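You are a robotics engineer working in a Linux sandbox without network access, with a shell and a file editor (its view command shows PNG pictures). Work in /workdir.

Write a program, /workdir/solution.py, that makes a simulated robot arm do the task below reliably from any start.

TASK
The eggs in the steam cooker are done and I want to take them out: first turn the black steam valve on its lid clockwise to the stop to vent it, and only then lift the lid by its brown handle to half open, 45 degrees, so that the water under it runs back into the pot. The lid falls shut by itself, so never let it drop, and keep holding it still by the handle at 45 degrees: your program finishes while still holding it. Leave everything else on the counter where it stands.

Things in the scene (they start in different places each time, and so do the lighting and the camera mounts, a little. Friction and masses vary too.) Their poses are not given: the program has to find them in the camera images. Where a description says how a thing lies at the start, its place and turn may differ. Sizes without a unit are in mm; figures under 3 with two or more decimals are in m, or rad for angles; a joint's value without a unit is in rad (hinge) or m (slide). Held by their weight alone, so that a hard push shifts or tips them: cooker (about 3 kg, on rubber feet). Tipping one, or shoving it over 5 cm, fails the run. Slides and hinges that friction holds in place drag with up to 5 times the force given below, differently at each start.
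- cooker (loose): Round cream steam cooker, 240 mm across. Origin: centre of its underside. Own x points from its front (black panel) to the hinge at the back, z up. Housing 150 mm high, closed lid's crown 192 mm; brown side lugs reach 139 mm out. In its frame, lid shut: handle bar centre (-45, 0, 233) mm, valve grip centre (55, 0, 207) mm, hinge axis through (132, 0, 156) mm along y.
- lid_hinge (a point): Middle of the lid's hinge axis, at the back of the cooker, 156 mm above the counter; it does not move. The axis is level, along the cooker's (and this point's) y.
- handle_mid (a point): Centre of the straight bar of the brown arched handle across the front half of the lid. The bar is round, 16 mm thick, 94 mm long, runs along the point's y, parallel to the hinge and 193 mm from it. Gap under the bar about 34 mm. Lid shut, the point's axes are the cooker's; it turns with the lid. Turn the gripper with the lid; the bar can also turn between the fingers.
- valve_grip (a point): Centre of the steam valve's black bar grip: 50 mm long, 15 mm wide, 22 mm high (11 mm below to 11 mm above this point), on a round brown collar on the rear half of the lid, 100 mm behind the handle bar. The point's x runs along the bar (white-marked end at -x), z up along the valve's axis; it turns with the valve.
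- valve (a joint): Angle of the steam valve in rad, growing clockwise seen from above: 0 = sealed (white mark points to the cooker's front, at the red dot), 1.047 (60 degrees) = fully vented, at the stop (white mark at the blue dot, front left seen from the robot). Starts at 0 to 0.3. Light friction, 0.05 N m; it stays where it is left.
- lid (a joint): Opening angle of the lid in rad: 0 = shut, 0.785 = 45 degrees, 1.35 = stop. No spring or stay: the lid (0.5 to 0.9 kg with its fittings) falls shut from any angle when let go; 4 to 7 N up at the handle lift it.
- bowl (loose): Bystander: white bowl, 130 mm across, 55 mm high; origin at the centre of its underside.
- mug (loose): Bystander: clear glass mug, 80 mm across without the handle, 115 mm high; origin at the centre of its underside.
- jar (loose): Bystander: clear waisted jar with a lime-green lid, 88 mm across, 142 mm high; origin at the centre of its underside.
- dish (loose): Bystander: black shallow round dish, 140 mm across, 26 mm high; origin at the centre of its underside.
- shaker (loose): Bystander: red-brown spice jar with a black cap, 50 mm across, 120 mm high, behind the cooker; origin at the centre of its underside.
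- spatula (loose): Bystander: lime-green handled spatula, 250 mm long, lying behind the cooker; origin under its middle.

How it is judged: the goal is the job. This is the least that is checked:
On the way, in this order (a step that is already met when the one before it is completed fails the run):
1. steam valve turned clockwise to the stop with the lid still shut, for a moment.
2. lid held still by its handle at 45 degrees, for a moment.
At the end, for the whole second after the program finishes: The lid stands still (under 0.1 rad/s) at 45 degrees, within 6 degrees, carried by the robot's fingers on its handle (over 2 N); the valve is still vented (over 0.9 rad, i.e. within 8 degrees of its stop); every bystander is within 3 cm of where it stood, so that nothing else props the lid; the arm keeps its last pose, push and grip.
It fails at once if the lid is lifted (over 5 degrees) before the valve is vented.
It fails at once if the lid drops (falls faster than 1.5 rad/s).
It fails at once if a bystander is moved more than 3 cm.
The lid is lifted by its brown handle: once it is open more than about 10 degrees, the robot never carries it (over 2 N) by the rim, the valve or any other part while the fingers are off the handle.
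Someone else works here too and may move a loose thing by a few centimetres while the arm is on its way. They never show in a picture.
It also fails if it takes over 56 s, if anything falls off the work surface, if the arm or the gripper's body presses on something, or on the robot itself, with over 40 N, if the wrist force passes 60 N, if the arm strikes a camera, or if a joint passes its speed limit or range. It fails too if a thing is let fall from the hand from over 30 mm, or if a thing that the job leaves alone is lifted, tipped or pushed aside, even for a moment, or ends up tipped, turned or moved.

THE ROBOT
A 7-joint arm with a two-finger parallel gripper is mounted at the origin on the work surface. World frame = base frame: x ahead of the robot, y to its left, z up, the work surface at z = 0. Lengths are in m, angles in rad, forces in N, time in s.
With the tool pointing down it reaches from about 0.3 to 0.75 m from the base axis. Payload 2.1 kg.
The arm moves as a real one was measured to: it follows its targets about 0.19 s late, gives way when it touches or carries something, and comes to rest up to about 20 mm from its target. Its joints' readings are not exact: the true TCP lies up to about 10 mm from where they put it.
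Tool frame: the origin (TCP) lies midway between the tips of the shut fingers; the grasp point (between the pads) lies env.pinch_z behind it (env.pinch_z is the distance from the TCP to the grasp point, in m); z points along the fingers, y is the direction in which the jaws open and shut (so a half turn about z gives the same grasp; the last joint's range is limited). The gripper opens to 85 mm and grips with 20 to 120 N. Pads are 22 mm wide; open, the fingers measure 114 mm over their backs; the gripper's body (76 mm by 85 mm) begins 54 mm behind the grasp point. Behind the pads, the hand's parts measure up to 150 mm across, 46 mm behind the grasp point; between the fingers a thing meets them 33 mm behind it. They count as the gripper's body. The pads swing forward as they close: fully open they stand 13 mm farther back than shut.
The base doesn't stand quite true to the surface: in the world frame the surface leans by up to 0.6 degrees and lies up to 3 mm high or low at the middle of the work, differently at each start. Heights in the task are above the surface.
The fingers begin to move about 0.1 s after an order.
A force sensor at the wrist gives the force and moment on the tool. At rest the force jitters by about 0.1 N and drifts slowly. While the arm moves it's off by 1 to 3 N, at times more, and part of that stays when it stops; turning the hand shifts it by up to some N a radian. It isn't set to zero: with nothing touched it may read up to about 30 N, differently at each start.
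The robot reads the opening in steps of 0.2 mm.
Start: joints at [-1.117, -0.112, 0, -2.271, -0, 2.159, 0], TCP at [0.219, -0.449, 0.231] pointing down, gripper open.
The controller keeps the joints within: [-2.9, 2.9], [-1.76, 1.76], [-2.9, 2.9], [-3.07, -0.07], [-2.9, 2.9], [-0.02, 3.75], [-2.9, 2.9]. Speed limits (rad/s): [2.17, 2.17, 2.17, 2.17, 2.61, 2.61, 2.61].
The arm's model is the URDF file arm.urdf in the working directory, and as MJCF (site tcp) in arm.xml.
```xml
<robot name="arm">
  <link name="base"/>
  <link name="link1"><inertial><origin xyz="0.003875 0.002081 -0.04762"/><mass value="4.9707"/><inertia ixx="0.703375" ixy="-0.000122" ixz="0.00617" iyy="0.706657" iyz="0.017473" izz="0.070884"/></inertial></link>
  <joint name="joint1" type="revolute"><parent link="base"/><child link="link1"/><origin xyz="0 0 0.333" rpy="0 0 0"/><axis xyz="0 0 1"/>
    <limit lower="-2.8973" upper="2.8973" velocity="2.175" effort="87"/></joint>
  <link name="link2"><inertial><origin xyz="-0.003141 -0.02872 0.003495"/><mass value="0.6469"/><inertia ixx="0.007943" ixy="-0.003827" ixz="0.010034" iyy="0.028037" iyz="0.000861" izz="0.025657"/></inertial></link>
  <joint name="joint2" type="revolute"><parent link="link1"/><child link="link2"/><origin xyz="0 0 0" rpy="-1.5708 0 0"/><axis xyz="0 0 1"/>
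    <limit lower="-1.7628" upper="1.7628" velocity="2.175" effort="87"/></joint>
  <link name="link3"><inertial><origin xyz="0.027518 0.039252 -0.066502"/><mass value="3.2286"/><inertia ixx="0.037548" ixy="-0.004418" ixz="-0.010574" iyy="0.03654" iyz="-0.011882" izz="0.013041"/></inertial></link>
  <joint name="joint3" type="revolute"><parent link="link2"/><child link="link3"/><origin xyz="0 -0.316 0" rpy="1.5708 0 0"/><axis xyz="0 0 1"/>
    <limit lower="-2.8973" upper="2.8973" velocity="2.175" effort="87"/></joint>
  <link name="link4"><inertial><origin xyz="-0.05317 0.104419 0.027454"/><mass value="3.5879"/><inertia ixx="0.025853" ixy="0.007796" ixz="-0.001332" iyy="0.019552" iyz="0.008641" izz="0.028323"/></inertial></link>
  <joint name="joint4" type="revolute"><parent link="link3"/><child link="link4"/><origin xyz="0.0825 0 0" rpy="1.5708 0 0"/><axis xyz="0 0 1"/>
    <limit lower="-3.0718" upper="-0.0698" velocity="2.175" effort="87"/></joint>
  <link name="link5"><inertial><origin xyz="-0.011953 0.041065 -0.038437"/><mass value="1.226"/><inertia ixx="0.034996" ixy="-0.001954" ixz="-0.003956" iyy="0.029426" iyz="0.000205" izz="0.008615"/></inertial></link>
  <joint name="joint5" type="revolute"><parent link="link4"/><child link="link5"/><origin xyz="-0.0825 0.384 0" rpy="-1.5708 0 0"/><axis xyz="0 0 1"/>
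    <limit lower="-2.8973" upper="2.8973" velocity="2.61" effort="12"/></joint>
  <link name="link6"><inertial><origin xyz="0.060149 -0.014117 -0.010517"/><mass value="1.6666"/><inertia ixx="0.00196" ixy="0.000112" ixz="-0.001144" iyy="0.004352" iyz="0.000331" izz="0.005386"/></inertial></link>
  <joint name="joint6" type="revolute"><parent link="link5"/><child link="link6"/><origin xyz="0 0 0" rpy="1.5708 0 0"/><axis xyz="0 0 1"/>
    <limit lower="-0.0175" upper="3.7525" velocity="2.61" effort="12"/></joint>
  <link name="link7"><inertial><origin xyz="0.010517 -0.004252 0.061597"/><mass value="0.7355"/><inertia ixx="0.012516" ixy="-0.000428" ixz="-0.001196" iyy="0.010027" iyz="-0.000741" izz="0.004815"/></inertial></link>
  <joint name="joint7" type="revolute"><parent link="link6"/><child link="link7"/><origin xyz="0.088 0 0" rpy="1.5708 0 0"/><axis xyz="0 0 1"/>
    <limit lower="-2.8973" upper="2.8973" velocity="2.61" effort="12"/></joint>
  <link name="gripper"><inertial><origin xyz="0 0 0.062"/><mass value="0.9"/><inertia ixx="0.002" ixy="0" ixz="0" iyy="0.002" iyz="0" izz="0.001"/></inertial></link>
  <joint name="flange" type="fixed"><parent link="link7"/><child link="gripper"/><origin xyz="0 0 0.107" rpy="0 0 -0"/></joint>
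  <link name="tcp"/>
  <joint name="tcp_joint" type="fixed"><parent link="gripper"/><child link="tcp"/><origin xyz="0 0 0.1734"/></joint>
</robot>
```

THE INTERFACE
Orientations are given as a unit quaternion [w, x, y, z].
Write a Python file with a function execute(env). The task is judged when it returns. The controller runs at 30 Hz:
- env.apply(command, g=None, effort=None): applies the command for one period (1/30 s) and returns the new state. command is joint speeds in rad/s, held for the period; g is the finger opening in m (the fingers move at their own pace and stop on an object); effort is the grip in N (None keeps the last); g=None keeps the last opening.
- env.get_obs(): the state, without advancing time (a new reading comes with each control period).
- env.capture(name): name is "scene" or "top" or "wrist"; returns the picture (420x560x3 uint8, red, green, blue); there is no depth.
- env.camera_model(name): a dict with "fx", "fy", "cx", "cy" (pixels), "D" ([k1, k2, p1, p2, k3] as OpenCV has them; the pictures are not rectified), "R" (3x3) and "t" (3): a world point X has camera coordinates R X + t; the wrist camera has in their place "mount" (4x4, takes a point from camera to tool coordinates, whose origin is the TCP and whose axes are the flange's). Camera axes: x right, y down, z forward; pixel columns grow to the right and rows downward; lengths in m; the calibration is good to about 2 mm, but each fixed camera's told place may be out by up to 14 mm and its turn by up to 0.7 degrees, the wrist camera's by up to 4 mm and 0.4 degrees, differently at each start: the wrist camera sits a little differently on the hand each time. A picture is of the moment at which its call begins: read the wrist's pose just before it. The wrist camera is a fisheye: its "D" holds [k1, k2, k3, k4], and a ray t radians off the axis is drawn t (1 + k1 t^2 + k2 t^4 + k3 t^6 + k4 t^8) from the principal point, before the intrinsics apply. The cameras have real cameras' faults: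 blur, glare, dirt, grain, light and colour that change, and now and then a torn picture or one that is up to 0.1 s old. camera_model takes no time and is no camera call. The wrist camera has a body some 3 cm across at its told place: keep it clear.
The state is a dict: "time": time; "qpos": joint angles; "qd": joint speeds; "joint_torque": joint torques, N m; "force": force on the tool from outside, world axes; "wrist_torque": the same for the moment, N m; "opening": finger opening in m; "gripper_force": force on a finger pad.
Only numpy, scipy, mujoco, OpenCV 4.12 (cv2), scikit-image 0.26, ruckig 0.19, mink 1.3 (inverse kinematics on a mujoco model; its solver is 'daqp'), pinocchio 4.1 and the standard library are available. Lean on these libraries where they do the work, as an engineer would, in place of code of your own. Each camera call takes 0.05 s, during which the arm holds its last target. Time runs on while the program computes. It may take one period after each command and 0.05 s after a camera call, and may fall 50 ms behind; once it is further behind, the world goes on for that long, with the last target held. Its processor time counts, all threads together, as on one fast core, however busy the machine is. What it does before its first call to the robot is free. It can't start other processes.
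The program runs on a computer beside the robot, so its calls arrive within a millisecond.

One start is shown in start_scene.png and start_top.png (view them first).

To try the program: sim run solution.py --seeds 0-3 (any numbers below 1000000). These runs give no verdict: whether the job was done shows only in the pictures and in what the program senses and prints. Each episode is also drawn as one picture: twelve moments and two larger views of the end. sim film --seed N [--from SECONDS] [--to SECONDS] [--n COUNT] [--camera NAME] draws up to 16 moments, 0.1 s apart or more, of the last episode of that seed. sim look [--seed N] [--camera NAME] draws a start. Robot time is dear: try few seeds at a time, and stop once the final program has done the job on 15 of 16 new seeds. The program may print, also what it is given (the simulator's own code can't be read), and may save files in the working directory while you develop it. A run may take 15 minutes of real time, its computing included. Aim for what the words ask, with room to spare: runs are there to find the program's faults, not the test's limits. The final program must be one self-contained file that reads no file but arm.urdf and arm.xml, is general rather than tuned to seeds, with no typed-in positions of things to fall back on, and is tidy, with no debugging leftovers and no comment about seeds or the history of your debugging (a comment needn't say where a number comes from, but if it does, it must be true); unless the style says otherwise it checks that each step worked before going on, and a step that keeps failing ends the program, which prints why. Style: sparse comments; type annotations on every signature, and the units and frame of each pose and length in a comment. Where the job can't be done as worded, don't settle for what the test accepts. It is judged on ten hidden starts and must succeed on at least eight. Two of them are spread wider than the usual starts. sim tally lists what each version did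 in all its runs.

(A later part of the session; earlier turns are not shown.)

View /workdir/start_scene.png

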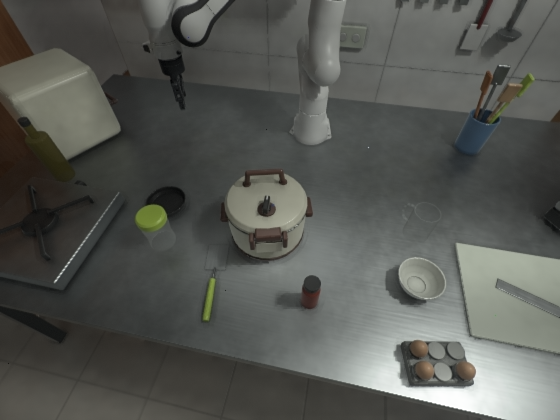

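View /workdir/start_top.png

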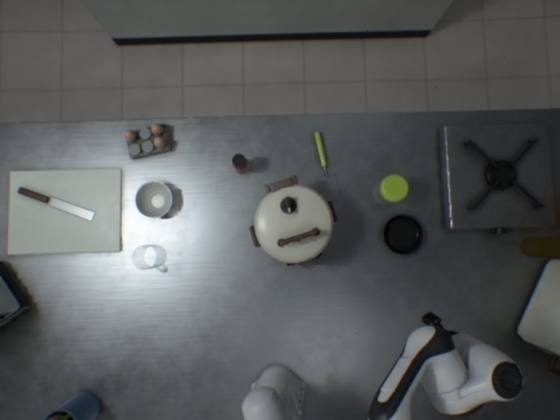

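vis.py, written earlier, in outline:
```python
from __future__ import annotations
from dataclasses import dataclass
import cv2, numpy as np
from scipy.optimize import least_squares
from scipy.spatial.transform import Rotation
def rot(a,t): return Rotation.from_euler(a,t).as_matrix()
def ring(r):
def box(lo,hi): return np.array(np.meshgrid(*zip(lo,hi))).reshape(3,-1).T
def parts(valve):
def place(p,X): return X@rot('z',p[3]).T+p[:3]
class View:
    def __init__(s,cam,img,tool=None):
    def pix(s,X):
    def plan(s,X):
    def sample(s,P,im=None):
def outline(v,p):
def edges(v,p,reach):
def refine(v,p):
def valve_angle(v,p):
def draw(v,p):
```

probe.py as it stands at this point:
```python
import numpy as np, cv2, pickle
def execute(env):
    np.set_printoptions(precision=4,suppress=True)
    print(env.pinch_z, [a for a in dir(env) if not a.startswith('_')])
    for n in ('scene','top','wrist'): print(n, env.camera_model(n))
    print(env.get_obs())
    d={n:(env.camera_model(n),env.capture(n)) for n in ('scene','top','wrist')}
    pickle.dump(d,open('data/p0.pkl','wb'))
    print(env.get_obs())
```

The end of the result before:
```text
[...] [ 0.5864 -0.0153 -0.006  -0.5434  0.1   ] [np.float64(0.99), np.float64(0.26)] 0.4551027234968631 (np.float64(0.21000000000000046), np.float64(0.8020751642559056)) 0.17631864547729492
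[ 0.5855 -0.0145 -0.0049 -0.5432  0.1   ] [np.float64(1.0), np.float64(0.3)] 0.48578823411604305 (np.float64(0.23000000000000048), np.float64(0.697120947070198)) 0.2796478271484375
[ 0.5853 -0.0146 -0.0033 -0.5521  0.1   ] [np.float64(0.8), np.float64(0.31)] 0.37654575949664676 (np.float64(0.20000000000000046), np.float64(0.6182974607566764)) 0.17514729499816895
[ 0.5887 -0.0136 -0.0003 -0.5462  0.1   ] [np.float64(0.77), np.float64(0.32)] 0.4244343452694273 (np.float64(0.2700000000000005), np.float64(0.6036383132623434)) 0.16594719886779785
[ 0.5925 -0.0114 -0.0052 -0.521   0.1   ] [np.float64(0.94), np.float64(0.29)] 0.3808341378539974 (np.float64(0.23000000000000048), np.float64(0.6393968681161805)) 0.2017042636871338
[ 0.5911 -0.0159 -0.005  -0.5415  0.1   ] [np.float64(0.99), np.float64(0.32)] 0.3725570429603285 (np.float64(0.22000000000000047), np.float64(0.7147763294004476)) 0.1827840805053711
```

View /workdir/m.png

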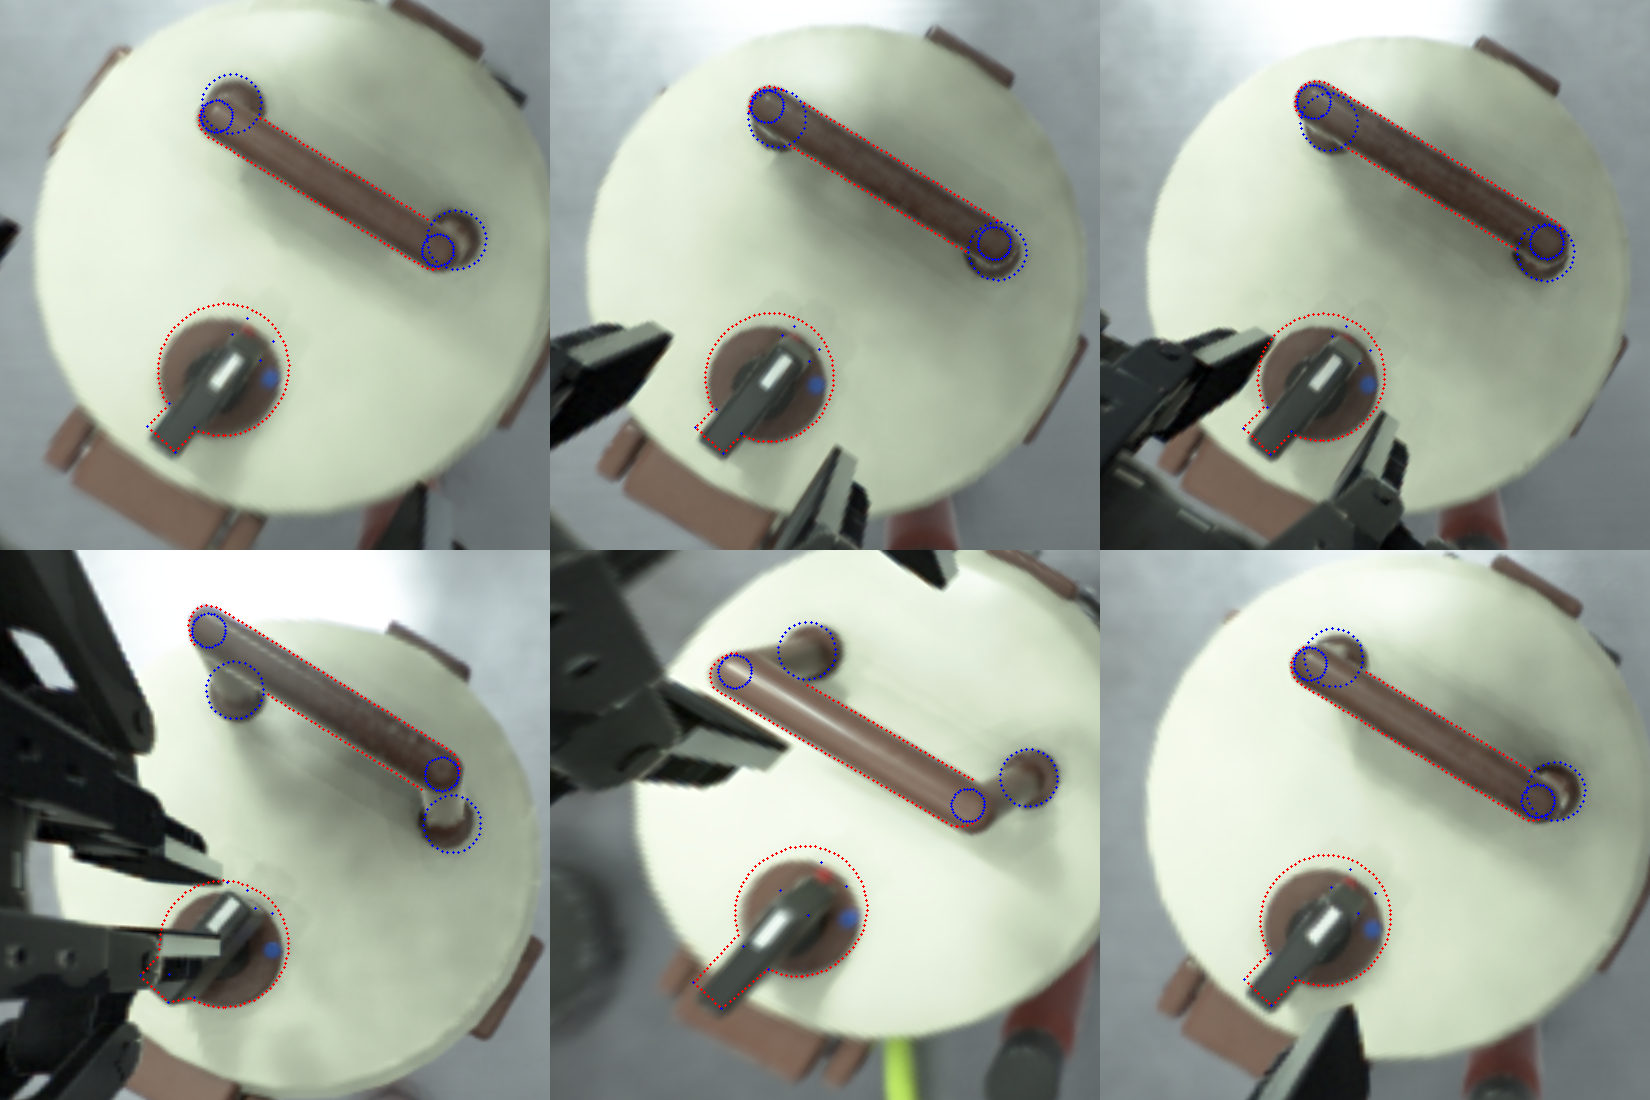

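```bash
cd /workdir; cat > an.py <<'E'
from vis import *
import pickle,time
np.set_printoptions(precision=4,suppress=True,linewidth=160)
d=pickle.load(open('data/e_578.pkl','rb'));o=[]
V=[View(d['cams']['wrist'],s['img'],s['T']) for s in d['shots']]
p=np.array([ 0.589 , -0.016,  0.   , -0.54 ,  0.17 ])
for L in (.047,):
 for R in (.024,.025,.026):
  for Z in (.19,.193,.196):
    G.update(R=R,Z=Z,L=L);r=[refine(v,p) for v in V]
    print(L,R,Z,np.mean([x[1] for x in r],0),np.mean([x[2] for x in r]).round(3),np.array([x[0][2] for x in r])*1e3)
G.update(R=.025,Z=.193)
for v in V:
    q,a,b=refine(v,p);va=valve_angle(v,q);print(q,a,b,va);q[4]=va[0]
    a=np.arange(-.04,.04,.0002);x,y=np.meshgrid(a,a);X=np.c_[x.ravel(),y.ravel(),x.ravel()*0+.011]@rot('z',q[4])+VALVE
    im=v.sample(v.plan(place(q,X)).reshape(400,400,2),v.img)[...,::-1].copy()
    cv2.rectangle(im,(75,162),(325,237),(0,0,255));im[200,::25]=(0,255,0);o.append(im)
cv2.imwrite('m.png',np.vstack([np.hstack(o[:3]),np.hstack([o[3],o[5],o[6]])]))
E
python an.py
```

View /workdir/m.png

```text
0.047 0.024 0.19 [0.6471 0.6871] 0.462 [ 9.9947  2.5206  1.9581 -1.4948  7.8403 10.8009  9.1009]
0.047 0.024 0.193 [0.7929 0.5871] 0.47 [ 4.2628 -0.1564 -0.5904 -1.6847  4.4202  2.5267  2.0316]
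0.047 0.024 0.196 [0.8486 0.6929] 0.463 [ 0.7559 -0.7214 -0.9538 -1.375   1.1682 -0.4734  1.4511]
0.047 0.025 0.19 [0.7086 0.7771] 0.438 [7.2262 3.5658 2.9944 0.1961 5.5995 2.3752 6.3385]
0.047 0.025 0.193 [0.7743 0.8471] 0.442 [3.1516 0.9103 0.5514 0.0169 2.5956 1.1373 2.0953]
0.047 0.025 0.196 [0.8586 0.8771] 0.447 [-0.2462 -1.2324 -1.3301 -0.6432  0.6585  0.025  -0.0488]
0.047 0.026 0.19 [0.8257 0.4514] 0.481 [ 0.8091  0.5925  0.1762 -1.1224  2.1802  1.5696  1.4442]
0.047 0.026 0.193 [0.8543 0.5386] 0.437 [ 0.0342 -1.2549 -1.1795 -1.4292  0.46   -0.5828  0.0174]
0.047 0.026 0.196 [0.9114 0.5043] 0.446 [-3.6022 -3.3752 -3.1439 -1.5133 -2.3948 -1.3426 -2.9336]
[ 0.5899 -0.0142  0.0032 -0.555   0.17  ] [np.float64(0.78), np.float64(0.87)] 0.517750987448796 (np.float64(0.1500000000000004), np.float64(0.8259782662086768))
[ 0.588  -0.0142  0.0009 -0.5539  0.17  ] [np.float64(0.69), np.float64(1.0)] 0.42634236142856663 (np.float64(0.1400000000000004), np.float64(0.7819459733872826))
[ 0.5873 -0.0132  0.0006 -0.5511  0.17  ] [np.float64(0.64), np.float64(1.0)] 0.3640177674577848 (np.float64(0.1400000000000004), np.float64(0.7712022491651237))
[ 0.588  -0.0131  0.     -0.553   0.17  ] [np.float64(0.74), np.float64(0.88)] 0.3886667450064 (np.float64(0.10000000000000037), np.float64(0.518008184201193))
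[ 0.5905 -0.011   0.0026 -0.5416  0.17  ] [np.float64(0.76), np.float64(0.86)] 0.5136247692079704 (np.float64(0.1300000000000004), np.float64(0.8177476413297429))
[ 0.5916 -0.006   0.0011 -0.5295  0.17  ] [np.float64(0.97), np.float64(0.62)] 0.4259993680353228 (np.float64(0.1300000000000004), np.float64(0.8522865819804203))
[ 0.5913 -0.0134  0.0021 -0.5502  0.17  ] [np.float64(0.84), np.float64(0.7)] 0.4551247239542101 (np.float64(0.1400000000000004), np.float64(0.8969958202742427))
```

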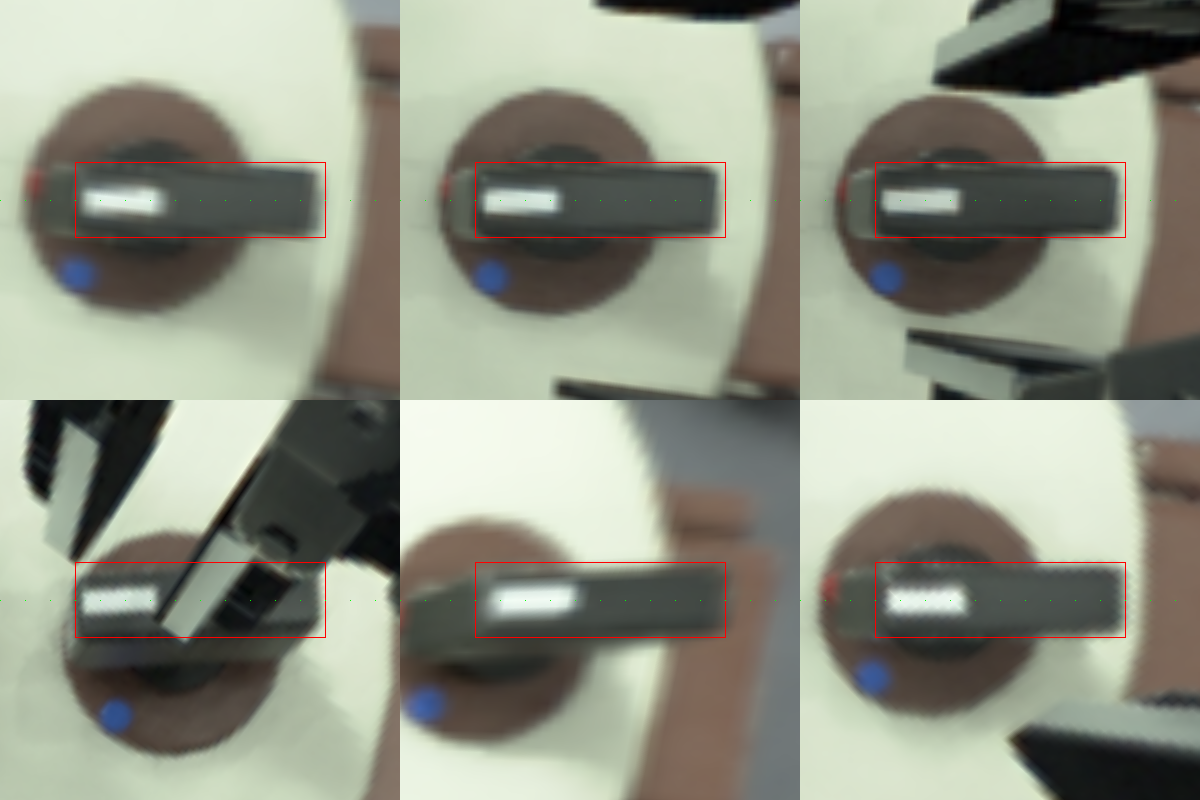

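```bash
cd /workdir; cat > solution.py <<'E'
"""Vent the steam cooker's valve, then lift its lid by the handle and hold it at 45 degrees.

Units are m, rad, N and s. A pose is a 4x4 matrix, in the world frame unless noted.
The cooker frame has its origin under the cooker's centre, x toward the hinge and z up.
"""
from __future__ import annotations

from collections import deque
from collections.abc import Callable, Iterator
from dataclasses import dataclass, replace
from typing import Any

import cv2
import mink
import mujoco
import numpy as np
import ruckig
from scipy.optimize import least_squares
from scipy.spatial.transform import Rotation, Slerp

Array = np.ndarray

# Cooker frame with the lid shut, m.
HANDLE = np.array([-0.045, 0.0, 0.233])
VALVE = np.array([0.055, 0.0, 0.207])
HINGE = np.array([0.132, 0.0, 0.156])
PLAN_Z = 0.21  # m, world height of the plane onto which pictures are rectified
SURVEY_TCP = np.array([0.02, 0.0, 0.33])  # m, cooker frame
VALVE_HOVER_Z = 0.26  # m, TCP height in the cooker frame, clear of the handle
VALVE_GRASP_Z = 0.203  # m, TCP height in the cooker frame
HANDLE_STANDOFF = 0.06  # m, back along the fingers

VALVE_STOP = 1.047  # rad
VALVE_VENTED = 0.95  # rad, least angle the camera must see after turning
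STOP_TORQUE = 0.5  # N m, twice the valve's highest friction
LID_GOAL = np.pi / 4  # rad
HAND_TILT = -0.55  # rad about the cooker's y; the hand starts leaning so that it ends within reach
APPROACH_OPENING = 0.05  # m
GRIP_FORCE = 60.0  # N

DT = 1 / 30  # s
LAG_STEPS = 6  # control periods by which the arm trails its target
TRIM_GAIN = 2.5  # 1/s
GIVE = 0.002  # m/s per N beyond FORCE_DEADBAND
FORCE_DEADBAND = 4.0  # N
MAX_JOINT_SPEED = 1.5  # rad/s
TRIES = 3


class StepFailed(Exception):
    """A step did not work; the message says why."""


def rotation(axis: str, angle: float) -> Array:
    return Rotation.from_euler(axis, angle).as_matrix()


def make_pose(turn: Array, position: Array) -> Array:
    pose = np.eye(4)
    pose[:3, :3], pose[:3, 3] = turn, position
    return pose


def turned_about(pose: Array, point: Array, axis: Array, angle: float) -> Array:
    """The pose swung by angle (rad) about the line through point (m) along axis, all in world."""
    turn = Rotation.from_rotvec(axis * angle).as_matrix()
    return make_pose(turn, point - turn @ point) @ pose


def pose_error(goal: Array, pose: Array) -> Array:
    """Shift (m) and rotation vector (rad), in world axes, that take pose to goal."""
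    turn = Rotation.from_matrix(goal[:3, :3] @ pose[:3, :3].T)
    return np.r_[goal[:3, 3] - pose[:3, 3], turn.as_rotvec()]


def ramp(length: float, speed: float) -> Iterator[float]:
    """Smooth progress from 0 to length, one value per control period."""
    plan, path = ruckig.InputParameter(1), ruckig.Trajectory(1)
    plan.target_position = [length]
    plan.max_velocity, plan.max_acceleration, plan.max_jerk = [speed], [2.5 * speed], [12 * speed]
    ruckig.Ruckig(1).calculate(plan, path)
    for time in np.arange(DT, path.duration + DT, DT):
        yield path.at_time(min(time, path.duration))[0][0]


def ring(radius: float) -> Array:
    angles = np.linspace(0, 2 * np.pi, 32, endpoint=False)
    return radius * np.c_[np.cos(angles), np.sin(angles), np.zeros(32)]


# Convex parts as point clouds: cooker frame, m (GRIP and GRIP_TOP: valve frame, m).
BALL = np.vstack([ring(0.008) @ rotation("x", a) for a in np.linspace(0, np.pi, 16, endpoint=False)])
BAR = np.vstack([BALL + HANDLE + [0, y, 0] for y in (-0.047, 0.047)])
COLLAR = np.vstack([ring(0.025) + [VALVE[0], 0, z] for z in (0.192, 0.196)])
LEGS = [np.vstack([ring(0.013) + [HANDLE[0], side * 0.058, 0.188],
                   ring(0.006) + HANDLE + [0, side * 0.049, 0]]) for side in (-1, 1)]
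RIM = ring(0.12) + [0, 0, 0.165]
GRIP = np.array([[x, y, z] for x in (-0.025, 0.025) for y in (-0.0075, 0.0075) for z in (-0.011, 0.011)])
GRIP_TOP = np.array([[x, y, 11] for x in np.arange(-23.5, 24) for y in np.arange(-6, 7)]) / 1000
WHITE_MARK = (abs(GRIP_TOP[:, 0] + 0.015) < 0.008) & (abs(GRIP_TOP[:, 1]) < 0.0025)


@dataclass(frozen=True)
class Cooker:
    position: Array  # m, world
    yaw: float  # rad about world z
    valve: float  # rad, clockwise from sealed

    def to_world(self, points: Array) -> Array:
        return points @ rotation("z", self.yaw).T + self.position

    def dark_parts(self) -> list[Array]:
        """Bar, collar, valve grip and handle legs: cooker frame, m."""
        return [BAR, COLLAR, GRIP @ rotation("z", self.valve) + VALVE, *LEGS]

    def tool_pose(self, tcp: Array, twist: float = 0.0, tilt: float = 0.0) -> Array:
        """Tool pointing down at tcp (cooker frame, m), twisted clockwise, tilted about the hinge's axis."""
        turn = rotation("z", self.yaw) @ rotation("y", tilt) @ rotation("z", -twist) @ rotation("x", np.pi)
        return make_pose(turn, self.to_world(tcp))


class View:
    """One picture, read in plan coordinates: world x, y (m) where a ray meets the height PLAN_Z."""

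    def __init__(self, camera: dict[str, Any], picture: Array, tool: Array) -> None:
        self.grey = cv2.cvtColor(picture, cv2.COLOR_RGB2GRAY).astype(np.float32)
        self.matrix = np.array([[camera["fx"], 0, camera["cx"]], [0, camera["fy"], camera["cy"]], [0, 0, 1]])
        self.distortion = np.asarray(camera["D"], float)
        self.fisheye = "mount" in camera
        pose = tool @ camera["mount"] if self.fisheye else np.linalg.inv(make_pose(camera["R"], camera["t"]))
        self.axes, self.eye = pose[:3, :3], pose[:3, 3]  # world; eye in m

    def plan(self, points: Array) -> Array:
        """Plan coordinates of world points (m)."""
        rays = points - self.eye
        return self.eye[:2] + rays[..., :2] * (PLAN_Z - self.eye[2]) / rays[..., 2:]

    def brightness(self, plan: Array) -> Array:
        """Grey values at a (rows, columns, 2) array of plan points."""
        rays = ((np.insert(plan, 2, PLAN_Z, axis=-1) - self.eye) @ self.axes).reshape(-1, 1, 3)
        if self.fisheye:
            flat = rays[..., :2] / np.maximum(rays[..., 2:], 1e-3)
            pixels = cv2.fisheye.distortPoints(flat, self.matrix, self.distortion)
        else:
            pixels = cv2.projectPoints(rays, np.zeros(3), np.zeros(3), self.matrix, self.distortion)[0]
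        return cv2.remap(self.grey, pixels.reshape(plan.shape).astype(np.float32), None, cv2.INTER_LINEAR)


def match_lid(view: View, guess: Cooker, reach: float, swing: float, cell: float) -> tuple[Cooker, float]:
    """Best match of a drawn lid within reach (m) and swing (rad) of guess, and its correlation."""
    half = round(0.128 / cell)
    extent = half + round(reach / cell)
    centre = view.plan(guess.to_world(np.array([0, 0, PLAN_Z])))
    ticks = np.arange(-extent, extent + 1) * cell
    seen = np.log(view.brightness(np.stack(np.meshgrid(ticks, ticks), -1) + centre) + 10)
    layers = [(RIM, 1.0)] + [(part, 0.0) for part in guess.dark_parts()]
    matches = []
    for yaw in guess.yaw + np.arange(-swing, swing + 1e-9, 0.06):
        turned = replace(guess, yaw=yaw)
        drawn = np.full((2 * half + 1, 2 * half + 1), 0.6, np.float32)
        for part, shade in layers:
            corners = (view.plan(turned.to_world(part)) - centre) / cell + half
            cv2.fillConvexPoly(drawn, cv2.convexHull(np.rint(16 * corners).astype(np.int32)), shade, shift=4)
        scores = cv2.matchTemplate(seen, cv2.GaussianBlur(drawn, (0, 0), 0.8), cv2.TM_CCOEFF_NORMED)
        _, score, _, at = cv2.minMaxLoc(scores)
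        shift = np.append((np.array(at) + half - extent) * cell, 0)
        matches.append((replace(turned, position=guess.position + shift), score))
    return max(matches, key=lambda match: match[1])


def outline(view: View, cooker: Cooker) -> tuple[Array, Array, Array]:
    """Silhouette of bar and valve: points (cooker frame, m), outward plan normals, and which are the bar's."""
    parts = cooker.dark_parts()
    flats = [view.plan(cooker.to_world(part)).astype(np.float32) for part in parts]
    orders = [cv2.convexHull(flat, returnPoints=False)[:, 0] for flat in flats]
    hulls = [flat[order] for flat, order in zip(flats, orders)]
    rows = []
    for index in range(3):
        loop = np.append(orders[index], orders[index][0])
        sides = np.diff(flats[index][loop], axis=0)
        along = np.append(0, np.cumsum(np.linalg.norm(sides, axis=1)))
        stops = np.arange(0, along[-1], 0.002)
        points = np.stack([np.interp(stops, along, column) for column in parts[index][loop].T], -1)
        normals = sides[np.searchsorted(along, stops, "right") - 1][:, ::-1] * [1, -1]
        normals /= np.linalg.norm(normals, axis=1, keepdims=True)
        outside = view.plan(cooker.to_world(points)) + 0.0015 * normals
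        others = hulls[:index] + hulls[index + 1:]
        clear = [all(cv2.pointPolygonTest(hull, spot, True) < -0.001 for hull in others)
                 for spot in outside.tolist()]
        rows.append(np.c_[points, normals, np.full(len(stops), index)][clear])
    table = np.vstack(rows)
    return table[:, :3], table[:, 3:5], table[:, 5] == 0


def fit_edges(view: View, guess: Cooker, reach: float) -> tuple[Cooker, float]:
    """Fit the silhouette to edges within reach (m); also the share that fits of the worse of bar and valve."""
    points, normals, on_bar = outline(view, guess)
    offsets = np.arange(-reach, reach + 1e-9, 0.00025)
    probes = view.plan(guess.to_world(points))[:, None] + offsets[:, None] * normals[:, None]
    profiles = cv2.GaussianBlur(view.brightness(probes), (13, 1), 2.0)
    slopes = np.gradient(profiles, axis=1)
    peaks = slopes.argmax(axis=1)
    found = (slopes.max(axis=1) > 0.02 * profiles.max(axis=1)) & (peaks > 0) & (peaks < len(offsets) - 1)
    edges = probes[np.arange(len(points)), peaks]

    def moved(change: Array) -> Cooker:
        return replace(guess, position=guess.position + change[:3] / 1000, yaw=guess.yaw + change[3] / 100)

    def gaps_mm(change: Array) -> Array:
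        # The last unknown is how far blur has eaten into the dark parts.
        return 1000 * np.sum((view.plan(moved(change).to_world(points)) - edges) * normals, axis=1) - change[4]

    change = least_squares(lambda c: np.r_[gaps_mm(c)[found], c * [0.05, 0.05, 0.1, 0.05, 1.0]], np.zeros(5),
                           loss="cauchy", f_scale=200 * reach, max_nfev=25).x
    fits = found & (abs(gaps_mm(change)) < 1.2)
    return moved(change), min(fits[on_bar].mean(), fits[~on_bar].mean())


def read_valve(view: View, cooker: Cooker) -> tuple[Cooker, float]:
    """The valve's angle from its white mark, and the mark's correlation."""
    angles = np.arange(-0.3, 1.4, 0.01)
    tops = np.array([GRIP_TOP @ rotation("z", angle) + VALVE for angle in angles])
    seen = view.brightness(view.plan(cooker.to_world(tops)))
    scores = cv2.matchTemplate(seen, WHITE_MARK[None].astype(np.float32), cv2.TM_CCOEFF_NORMED)[:, 0]
    return replace(cooker, valve=angles[scores.argmax()]), scores.max()


def measure_cooker(view: View, guess: Cooker) -> Cooker | None:
    """The cooker in a wrist picture, or None if the picture does not bear the fit out."""
    cooker, _ = match_lid(view, guess, reach=0.07, swing=0.36, cell=0.002)
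    cooker, _ = match_lid(view, cooker, reach=0.016, swing=0.12, cell=0.002)
    for reach in (0.008, 0.005, 0.003):
        cooker, share = fit_edges(view, cooker, reach)
        cooker, mark = read_valve(view, cooker)
    return cooker if share > 0.5 and mark > 0.5 and abs(cooker.position[2]) < 0.025 else None


class Arm:
    """Cartesian control, with a trim that cancels sag and friction and gives way to contact."""

    def __init__(self, env: Any) -> None:
        model = mujoco.MjModel.from_xml_path("arm.xml")
        self.env = env
        self.solver = mink.Configuration(model)
        self.sensed = mink.Configuration(model)
        self.reach = mink.FrameTask("tcp", "site", position_cost=1.0, orientation_cost=0.3)
        self.upright_elbow = mink.PostureTask(model, cost=[0, 0, 0.01, 0, 0, 0, 0])
        self.upright_elbow.set_target(np.zeros(7))
        self.limits = [mink.ConfigurationLimit(model, min_distance_from_limits=0.06)]
        self.state = env.get_obs()
        self.solver.update(self.state["qpos"])
        self.goal = self.pose()
        self.recent_goals = deque([self.goal] * LAG_STEPS, maxlen=LAG_STEPS)
        self.trim = np.zeros(6)  # m and rad, world axes
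        self.force_zero = self.state["force"]
        self.torque_zero = self.state["wrist_torque"]

    def pose(self) -> Array:
        """TCP pose from the joint readings."""
        self.sensed.update(self.state["qpos"])
        return self.sensed.get_transform_frame_to_world("tcp", "site").as_matrix()

    def force(self) -> Array:
        return self.state["force"] - self.force_zero

    def torque(self) -> Array:
        return self.state["wrist_torque"] - self.torque_zero

    def wait(self, seconds: float) -> None:
        for _ in range(round(seconds / DT)):
            self.state = self.env.apply(np.zeros(7))
            self.recent_goals.append(self.goal)

    def tare(self) -> None:
        readings = []
        for _ in range(4):
            self.wait(DT)
            readings.append([self.state["force"], self.state["wrist_torque"]])
        self.force_zero, self.torque_zero = np.mean(readings, axis=0)

    def view(self, camera: str) -> View:
        self.state = self.env.get_obs()
        return View(self.env.camera_model(camera), self.env.capture(camera), self.pose())

    def step(self, goal: Array, free: Array | None = None) -> None:
        """One period toward goal. When holding a thing, free projects onto the shifts that it allows."""
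        error = pose_error(self.recent_goals[0], self.pose())
        if free is None:
            self.trim += TRIM_GAIN * DT * error
        else:
            push = self.force() - free @ self.force()
            excess = push * max(0.0, 1 - FORCE_DEADBAND / (np.linalg.norm(push) + 1e-9))
            self.trim[:3] += DT * (TRIM_GAIN * free @ error[:3] + GIVE * excess)
        self.trim = np.clip(self.trim, -np.repeat([0.035, 0.1], 3), np.repeat([0.035, 0.1], 3))
        self.goal = goal
        self.recent_goals.append(goal)

        target = make_pose(Rotation.from_rotvec(self.trim[3:]).as_matrix() @ goal[:3, :3],
                           goal[:3, 3] + self.trim[:3])
        self.reach.set_target(mink.SE3.from_matrix(target))
        before = self.solver.q.copy()
        for _ in range(2):
            change = mink.solve_ik(self.solver, [self.reach, self.upright_elbow], 1.0, "daqp",
                                   damping=1e-3, limits=self.limits)
            self.solver.integrate_inplace(change, 1.0)
        speeds = (self.solver.q - before) / DT
        speeds /= max(1.0, abs(speeds).max() / MAX_JOINT_SPEED)
        self.solver.update(before + speeds * DT)
        self.state = self.env.apply(speeds)

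    def stop(self) -> None:
        """Drop the rest of a move, so that the arm no longer pushes toward it."""
        self.goal = self.pose()
        self.recent_goals.extend([self.goal] * LAG_STEPS)
        for _ in range(LAG_STEPS):
            self.step(self.goal, free=np.zeros((3, 3)))

    def move(self, goal: Array, speed: float = 0.2, force_limit: float = 20.0, tolerance: float = 0.003) -> None:
        """Go straight to goal at speed (m/s), then close in to tolerance (m); stop on force_limit (N)."""
        start, start_force = self.goal, self.state["force"]
        gap = pose_error(goal, start)
        length = max(np.linalg.norm(gap[:3]), 0.2 * np.linalg.norm(gap[3:]), 1e-4)
        turns = Slerp([0, 1], Rotation.from_matrix([start[:3, :3], goal[:3, :3]]))

        def guarded_step(pose: Array) -> None:
            self.step(pose)
            if np.linalg.norm(self.state["force"] - start_force) > force_limit:
                self.stop()
                raise StepFailed("the hand met something on its way")

        for done in ramp(length, speed):
            share = float(np.clip(done / length, 0, 1))
            guarded_step(make_pose(turns(share).as_matrix(), start[:3, 3] + share * gap[:3]))
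        for count in range(45):
            guarded_step(goal)
            error = pose_error(goal, self.pose())
            miss = max(np.linalg.norm(error[:3]), 0.08 * np.linalg.norm(error[3:]))
            if count >= LAG_STEPS and miss < tolerance:
                return
        if miss > tolerance + 0.005:
            raise StepFailed(f"the arm stays {1000 * miss:.0f} mm short of its goal")

    def back_off(self, distance: float) -> None:
        """Withdraw by distance (m) along the fingers."""
        self.move(self.goal @ make_pose(np.eye(3), np.array([0, 0, -distance])), speed=0.12, tolerance=0.01)

    def set_fingers(self, opening: float) -> None:
        """Move the fingers to opening (m), or until they stop on a thing, giving way to it meanwhile."""
        self.state = self.env.apply(np.zeros(7), g=opening, effort=GRIP_FORCE)
        openings: deque[float] = deque(maxlen=9)
        for _ in range(60):
            self.step(self.goal, free=np.zeros((3, 3)))
            openings.append(self.state["opening"])
            if len(openings) == openings.maxlen and np.ptp(openings) < 0.0005:
                return

    def check_grip(self, name: str, width: float) -> None:
        """Fail unless the fingers press on a thing of this width (m)."""
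        if abs(self.state["opening"] - width) > 0.004 or self.state["gripper_force"] < 5:
            raise StepFailed(f"no grip on the {name} (opening {1000 * self.state['opening']:.1f} mm)")


class Job:
    def __init__(self, env: Any) -> None:
        self.arm = Arm(env)
        self.pinch = env.pinch_z  # m, from the TCP back to the grasp point
        self.home = self.arm.goal
        self.cooker: Cooker | None = None

    def attempt(self, name: str, step: Callable[[], None]) -> None:
        """Run a step that leaves the lid shut; after a failure let go, withdraw and try again."""
        for _ in range(TRIES):
            try:
                return step()
            except StepFailed as why:
                print(f"{name}: {why}")
                self.arm.set_fingers(APPROACH_OPENING)
                self.arm.back_off(0.04)
                self.survey()
        raise StepFailed(f"{name} failed {TRIES} times")

    def find_from_above(self) -> None:
        for _ in range(TRIES):
            view = self.arm.view("top")
            below_camera = Cooker(view.eye * [1, 1, 0], yaw=0.0, valve=0.0)
            rough, _ = match_lid(view, below_camera, reach=0.42, swing=1.5, cell=0.004)
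            self.cooker, score = match_lid(view, rough, reach=0.03, swing=0.24, cell=0.003)
            if score > 0.4:
                return
        raise StepFailed("the top camera does not show the cooker")

    def look(self) -> None:
        """Measure the cooker with the wrist camera until two pictures agree."""
        self.arm.wait(0.2)
        sightings: list[Cooker] = []
        for _ in range(5):
            seen = measure_cooker(self.arm.view("wrist"), self.cooker)
            if seen is None:
                continue
            for other in sightings:
                if np.linalg.norm(seen.position - other.position) < 0.002 and abs(seen.valve - other.valve) < 0.06:
                    self.cooker = Cooker((seen.position + other.position) / 2, (seen.yaw + other.yaw) / 2,
                                         (seen.valve + other.valve) / 2)
                    return
            sightings.append(seen)
        raise StepFailed("the wrist camera does not show the cooker clearly")

    def survey(self) -> None:
        """Measure the cooker from well above it, starting over from the top camera if it is lost."""
        for _ in range(TRIES):
            self.cross_to(self.cooker.tool_pose(SURVEY_TCP))
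            try:
                return self.look()
            except StepFailed as why:
                print(f"survey: {why}")
                self.cross_to(make_pose(self.home[:3, :3], np.append(self.home[:2, 3], SURVEY_TCP[2])))
                self.find_from_above()
        raise StepFailed("the cooker could not be measured")

    def cross_to(self, goal: Array) -> None:
        raised = self.arm.goal.copy()
        if raised[2, 3] < goal[2, 3] - 0.05:
            raised[2, 3] = goal[2, 3] - 0.03
            self.arm.move(raised, speed=0.3, tolerance=0.05)
        self.arm.move(goal, speed=0.3, tolerance=0.006)

    def line_up(self, hover: Callable[[], Array]) -> None:
        """Go to the hover pose, and follow it until a fresh look finds the hand close to it."""
        for _ in range(TRIES):
            self.arm.move(hover())
            self.look()
            error = pose_error(hover(), self.arm.pose())
            if np.linalg.norm(error[:3]) < 0.01 and np.linalg.norm(error[3:]) < 0.1:
                return
        raise StepFailed("the cooker does not stay in place")

    def grasp(self, name: str, pose: Array, width: float) -> None:
        self.arm.move(pose, speed=0.05, force_limit=8.0, tolerance=0.001)
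        self.arm.tare()
        self.arm.set_fingers(0.0)
        self.arm.check_grip(name, width)

    def valve_pose(self, height: float) -> Array:
        """Tool square to the valve's grip, TCP on its axis at height (m, cooker frame)."""
        return self.cooker.tool_pose(np.append(VALVE[:2], height), twist=self.cooker.valve)

    def handle_pose(self, standoff: float) -> Array:
        """Tool square to the handle's bar, the grasp point standoff (m) short of it."""
        at_bar = self.cooker.tool_pose(HANDLE, twist=np.pi / 2, tilt=HAND_TILT)
        return at_bar @ make_pose(np.eye(3), np.array([0, 0, self.pinch - standoff]))

    def turn_to_stop(self) -> None:
        """Twist the gripped valve clockwise until its stop is felt, then take the strain off."""
        arm, down = self.arm, np.array([0.0, 0.0, -1.0])
        start, start_pose = arm.goal, arm.pose()
        to_go = VALVE_STOP - self.cooker.valve
        angle, strained = 0.0, 0

        def twist(by: float) -> None:
            arm.step(turned_about(start, start[:3, 3], down, by), free=np.zeros((3, 3)))

        while strained < 2:
            angle += DT * min(0.1 + 3 * angle, np.clip(2 * (to_go - angle), 0.12, 0.6))
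            twist(angle)
            turned = pose_error(arm.pose(), start_pose)[3:] @ down
            strained = strained + 1 if arm.torque()[2] > STOP_TORQUE else 0
            if angle > to_go + 0.4 or np.linalg.norm(arm.force()) > 25:
                arm.stop()
                raise StepFailed("the valve did not come to its stop")
        arm.wait(0.4)
        for _ in range(30):
            if arm.torque()[2] < STOP_TORQUE / 2:
                break
            angle -= 0.12 * DT
            twist(angle)
        self.cooker = replace(self.cooker, valve=self.cooker.valve + turned)

    def vent(self) -> None:
        self.arm.env.apply(np.zeros(7), g=APPROACH_OPENING)
        self.line_up(lambda: self.valve_pose(VALVE_HOVER_Z))
        self.grasp("valve", self.valve_pose(VALVE_GRASP_Z), width=0.015)
        self.turn_to_stop()
        self.arm.set_fingers(APPROACH_OPENING)
        self.arm.back_off(0.085)
        self.look()
        if self.cooker.valve < VALVE_VENTED:
            raise StepFailed(f"the valve stands at only {np.degrees(self.cooker.valve):.0f} degrees")
        print(f"valve at its stop, seen at {np.degrees(self.cooker.valve):.0f} degrees")

    def take_handle(self) -> None:
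        self.line_up(lambda: self.handle_pose(HANDLE_STANDOFF))
        self.grasp("handle", self.handle_pose(0.0), width=0.016)

    def lift(self) -> None:
        """Swing the gripped handle about the hinge to LID_GOAL and hold it there."""
        arm = self.arm
        hinge = self.cooker.to_world(HINGE)  # m, world
        axis = rotation("z", self.cooker.yaw)[:, 1]

        def spoke(tool: Array) -> Array:
            """From the hinge's axis to the grasp point: m, world axes."""
            offset = tool[:3, 3] - self.pinch * tool[:3, 2] - hinge
            return offset - (offset @ axis) * axis

        start, shut = arm.goal, spoke(arm.pose())

        def lid_angle() -> float:
            now = spoke(arm.pose())
            return float(np.arctan2(np.cross(shut, now) @ axis, shut @ now))

        def swing(angle: float) -> None:
            tangent = np.cross(axis, spoke(arm.pose()))
            arm.step(turned_about(start, hinge, axis, angle), free=np.outer(tangent, tangent) / (tangent @ tangent))
            arm.check_grip("handle", 0.016)
            if np.linalg.norm(arm.force()) > 30:
                arm.stop()
                raise StepFailed(f"the lid resists at {np.degrees(lid_angle()):.0f} degrees; still holding it")

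        for angle in ramp(LID_GOAL, speed=0.2):
            swing(angle)
        for count in range(90):
            swing(LID_GOAL)
            if count >= 2 * LAG_STEPS and abs(lid_angle() - LID_GOAL) < 0.015:
                break
        arm.wait(1.0)
        settled = lid_angle()
        arm.wait(1.0)
        arm.check_grip("handle", 0.016)
        if abs(lid_angle() - LID_GOAL) > 0.06 or abs(lid_angle() - settled) > 0.02:
            raise StepFailed(f"the lid did not settle: it is held at {np.degrees(lid_angle()):.0f} degrees")
        print(f"holding the lid at {np.degrees(lid_angle()):.1f} degrees")


def execute(env: Any) -> None:
    job = Job(env)
    try:
        job.find_from_above()
        job.survey()
        job.attempt("venting", job.vent)
        job.attempt("taking the handle", job.take_handle)
        job.lift()
    except StepFailed as why:
        print(f"stopped: {why}")
E
cat > devtail.py <<'E'

# ---- development recorder ----
import pickle, time as _t
_execute = execute
class Rec:
    def __init__(s, env): s.e=env; s.pinch_z=env.pinch_z; s.log=[]; s.shots=[]; s.ev=[]
    def apply(s,c,g=None,effort=None):
        o=s.e.apply(c,g,effort); s.log.append((c,o)); return o
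    def get_obs(s): return s.e.get_obs()
    def camera_model(s,n): return s.e.camera_model(n)
    def capture(s,n):
        o=s.e.get_obs(); i=s.e.capture(n); s.shots.append((n,o,i,JOB[0].arm.pose(),JOB[0].cooker and vars(JOB[0].cooker))); return i
JOB=[]
def _wrap(cls,name,show=None):
    f=getattr(cls,name)
    def g(self,*a,**k):
        if cls is Job: JOB[:]=[self]
        t0=JOB[0].arm.state['time']
        try: return f(self,*a,**k)
        finally:
            j=JOB[0]; t=j.arm.state['time']; j.arm.env.ev.append((name,t0,t,j.cooker and vars(j.cooker)))
            if show: print(f'  [{t:5.1f}] {name}',show(j))
    setattr(cls,name,g)
_c=lambda j:f'{np.round(j.cooker.position*1e3,1)} yaw {j.cooker.yaw:.3f} valve {j.cooker.valve:.2f}'
_f=lambda j:f'F {np.round(j.arm.force(),1)} Tz {j.arm.torque()[2]:.2f} op {j.arm.state["opening"]*1e3:.1f} gf {j.arm.state["gripper_force"]:.0f} err {np.round(pose_error(j.arm.goal,j.arm.pose())*1e3,1)} valve {j.cooker.valve:.2f}'
for n in ('find_from_above','look'): _wrap(Job,n,_c)
for n in ('grasp','turn_to_stop','lift'): _wrap(Job,n,_f)
_wrap(Arm,'set_fingers');_wrap(Arm,'move')
def execute(env):
    np.set_printoptions(suppress=True,linewidth=200)
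    r=Rec(env)
    try: _execute(r)
    finally:
        for n in ('top','scene','wrist'): r.capture(n)
        name='data/r_%d.pkl'%(_t.time()*10%1e7 if False else abs(hash(r.log[0][1]['force'].round(3).tobytes()))%100000)
        print(name)
        pickle.dump(dict(log=r.log,shots=r.shots,ev=r.ev,cams={n:env.camera_model(n) for n in ('top','scene','wrist')}),open(name,'wb'))
E
cat > an.py <<'E'
from solution import *
import pickle,time
np.set_printoptions(precision=4,suppress=True,linewidth=160)
d=pickle.load(open('data/e_578.pkl','rb'))
for s in d['shots']:
    v=View(d['cams']['wrist'],s['img'],s['T']);t=time.time()
    print(measure_cooker(v,Cooker(np.array([*d['c'][1:3],0]),d['c'][3],0)),time.time()-t)
m=pickle.load(open('data/p0.pkl','rb'))['top'][0]
for f in ['pics/look_%d.png'%i for i in range(1,5)]+['start_top.png']:
    t=time.time();view=View(m,cv2.imread(f)[...,::-1].copy(),None)
    r,s=match_lid(view,Cooker(view.eye*[1,1,0],0,0),.42,1.5,.004);print(s,match_lid(view,r,.03,.24,.003),time.time()-t)
# reach check with an ideal arm
class E:
    pinch_z=.0187
    def __init__(s): s.q=np.array([-1.117,-.112,0,-2.271,0,2.159,0]);s.Q=[];s.h=deque([s.q]*6,maxlen=6)
    def get_obs(s): return dict(qpos=s.h[0].copy(),force=np.zeros(3),wrist_torque=np.zeros(3),opening=.016,gripper_force=50)
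    def apply(s,v,g=None,effort=None): s.q=s.q+v*DT;s.h.append(s.q);s.Q.append(s.q);return s.get_obs()
for x,y,yaw in [(.44,0,0),(.44,.2,-.8),(.44,-.2,.8),(.66,0,0),(.66,.2,-.8),(.66,-.2,.8),(.66,.2,.8),(.66,-.2,-.8),(.44,-.2,-.8)]:
    e=E();j=Job(e);j.cooker=Cooker(np.array([x,y,0]),yaw,1.05)
    try:
        j.cross_to(j.cooker.tool_pose(SURVEY_TCP));j.arm.move(j.valve_pose(.203));j.arm.move(j.handle_pose(.06));j.arm.move(j.handle_pose(0));j.lift()
    except StepFailed as w: print(w)
    Q=np.array(e.Q);print(x,y,yaw,Q.min(0).round(2),Q.max(0).round(2),abs(np.diff(Q,axis=0)).max()*30)
E
python an.py
```

```text
Cooker(position=array([ 0.5898, -0.0146,  0.0014]), yaw=np.float64(-0.5463373095490289), valve=np.float64(0.1500000000000004)) 0.28276872634887695
Cooker(position=array([ 0.5874, -0.0141,  0.0001]), yaw=np.float64(-0.5468704112680183), valve=np.float64(0.1500000000000004)) 0.21148276329040527
Cooker(position=array([ 0.5866, -0.0132, -0.0001]), yaw=np.float64(-0.5445089792573038), valve=np.float64(0.1500000000000004)) 0.2520020008087158
None 0.2784287929534912
Cooker(position=array([ 0.5907, -0.0102,  0.0018]), yaw=np.float64(-0.5521634948743732), valve=np.float64(0.10000000000000037)) 0.24051499366760254
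Cooker(position=array([ 0.5917, -0.0059,  0.0009]), yaw=np.float64(-0.5260801091358315), valve=np.float64(0.11000000000000038)) 0.24925994873046875
Cooker(position=array([ 0.5911, -0.0137,  0.0018]), yaw=np.float64(-0.5422361446270302), valve=np.float64(0.1500000000000004)) 0.23282718658447266
0.6171343922615051 (Cooker(position=array([0.5073, 0.1139, 0.    ]), yaw=np.float64(-0.05999999999999872), valve=0), 0.6456136703491211) 0.26244378089904785
0.7435142397880554 (Cooker(position=array([ 0.5023, -0.0481,  0.    ]), yaw=np.float64(1.27675647831893e-15), valve=0), 0.7594455480575562) 0.2894139289855957
0.5665573477745056 (Cooker(position=array([ 0.5503, -0.0051,  0.    ]), yaw=np.float64(-0.05999999999999872), valve=0), 0.5750353932380676) 0.27186155319213867
0.6377738118171692 (Cooker(position=array([0.5613, 0.0089, 0.    ]), yaw=np.float64(-0.5399999999999991), valve=0), 0.6661012172698975) 0.24232006072998047
0.6745144128799438 (Cooker(position=array([ 0.5373, -0.0641,  0.    ]), yaw=np.float64(0.30000000000000154), valve=0), 0.6882957816123962) 0.2738792896270752
holding the lid at 44.8 degrees
0.44 0 0 [-1.12 -1.39 -0.   -3.01 -0.    1.64 -0.07] [ 0.    0.01  0.84 -1.87  1.22  2.78  1.57] 1.5000000000000013
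holding the lid at 45.0 degrees
0.44 0.2 -0.8 [-1.12 -1.13 -0.03 -2.51 -0.27  1.79  0.  ] [ 0.41 -0.06  1.4  -1.98  0.48  2.32  2.84] 1.5000000000000013
holding the lid at 45.0 degrees
0.44 -0.2 0.8 [-1.12 -0.3  -0.12 -2.44 -0.2   1.79 -1.19] [-0.22 -0.06  0.06 -1.98  0.68  2.23  0.61] 1.065244940334133
the lid did not settle: it is held at 35 degrees
0.66 0 0 [-1.12 -0.25 -0.04 -2.46 -0.02  1.22  0.  ] [ 0.03  0.93  0.1  -0.47  0.07  2.98  1.57] 1.5000000000000013
holding the lid at 45.0 degrees
0.66 0.2 -0.8 [-1.12 -0.37 -1.45 -2.32 -0.37  1.32  0.  ] [ 1.78  0.86  0.14 -0.6   0.25  2.34  2.84] 1.5000000000000013
holding the lid at 45.0 degrees
0.66 -0.2 0.8 [-1.12 -0.18 -0.04 -2.27 -0.2   1.31 -1.07] [-0.14  0.88  0.08 -0.56  0.67  2.2   0.59] 1.0310869851384203
the lid did not settle: it is held at 37 degrees
0.66 0.2 0.8 [-1.12 -0.38 -0.32 -2.33 -0.07  1.1  -0.49] [ 0.45  1.1   0.11 -0.16  0.7   2.69  1.11] 1.5000000000000013
the lid did not settle: it is held at 37 degrees
0.66 -0.2 -0.8 [-1.12 -0.17 -0.05 -2.27 -0.7   1.1   0.  ] [-0.15  1.1   0.32 -0.16  0.07  2.69  2.72] 1.5000000000000013
holding the lid at 45.0 degrees
0.44 -0.2 -0.8 [-1.12 -0.73 -0.06 -2.9  -0.67  1.62  0.  ] [-0.3   0.12  0.18 -1.72  0.07  2.82  2.58] 1.319439380338141
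```

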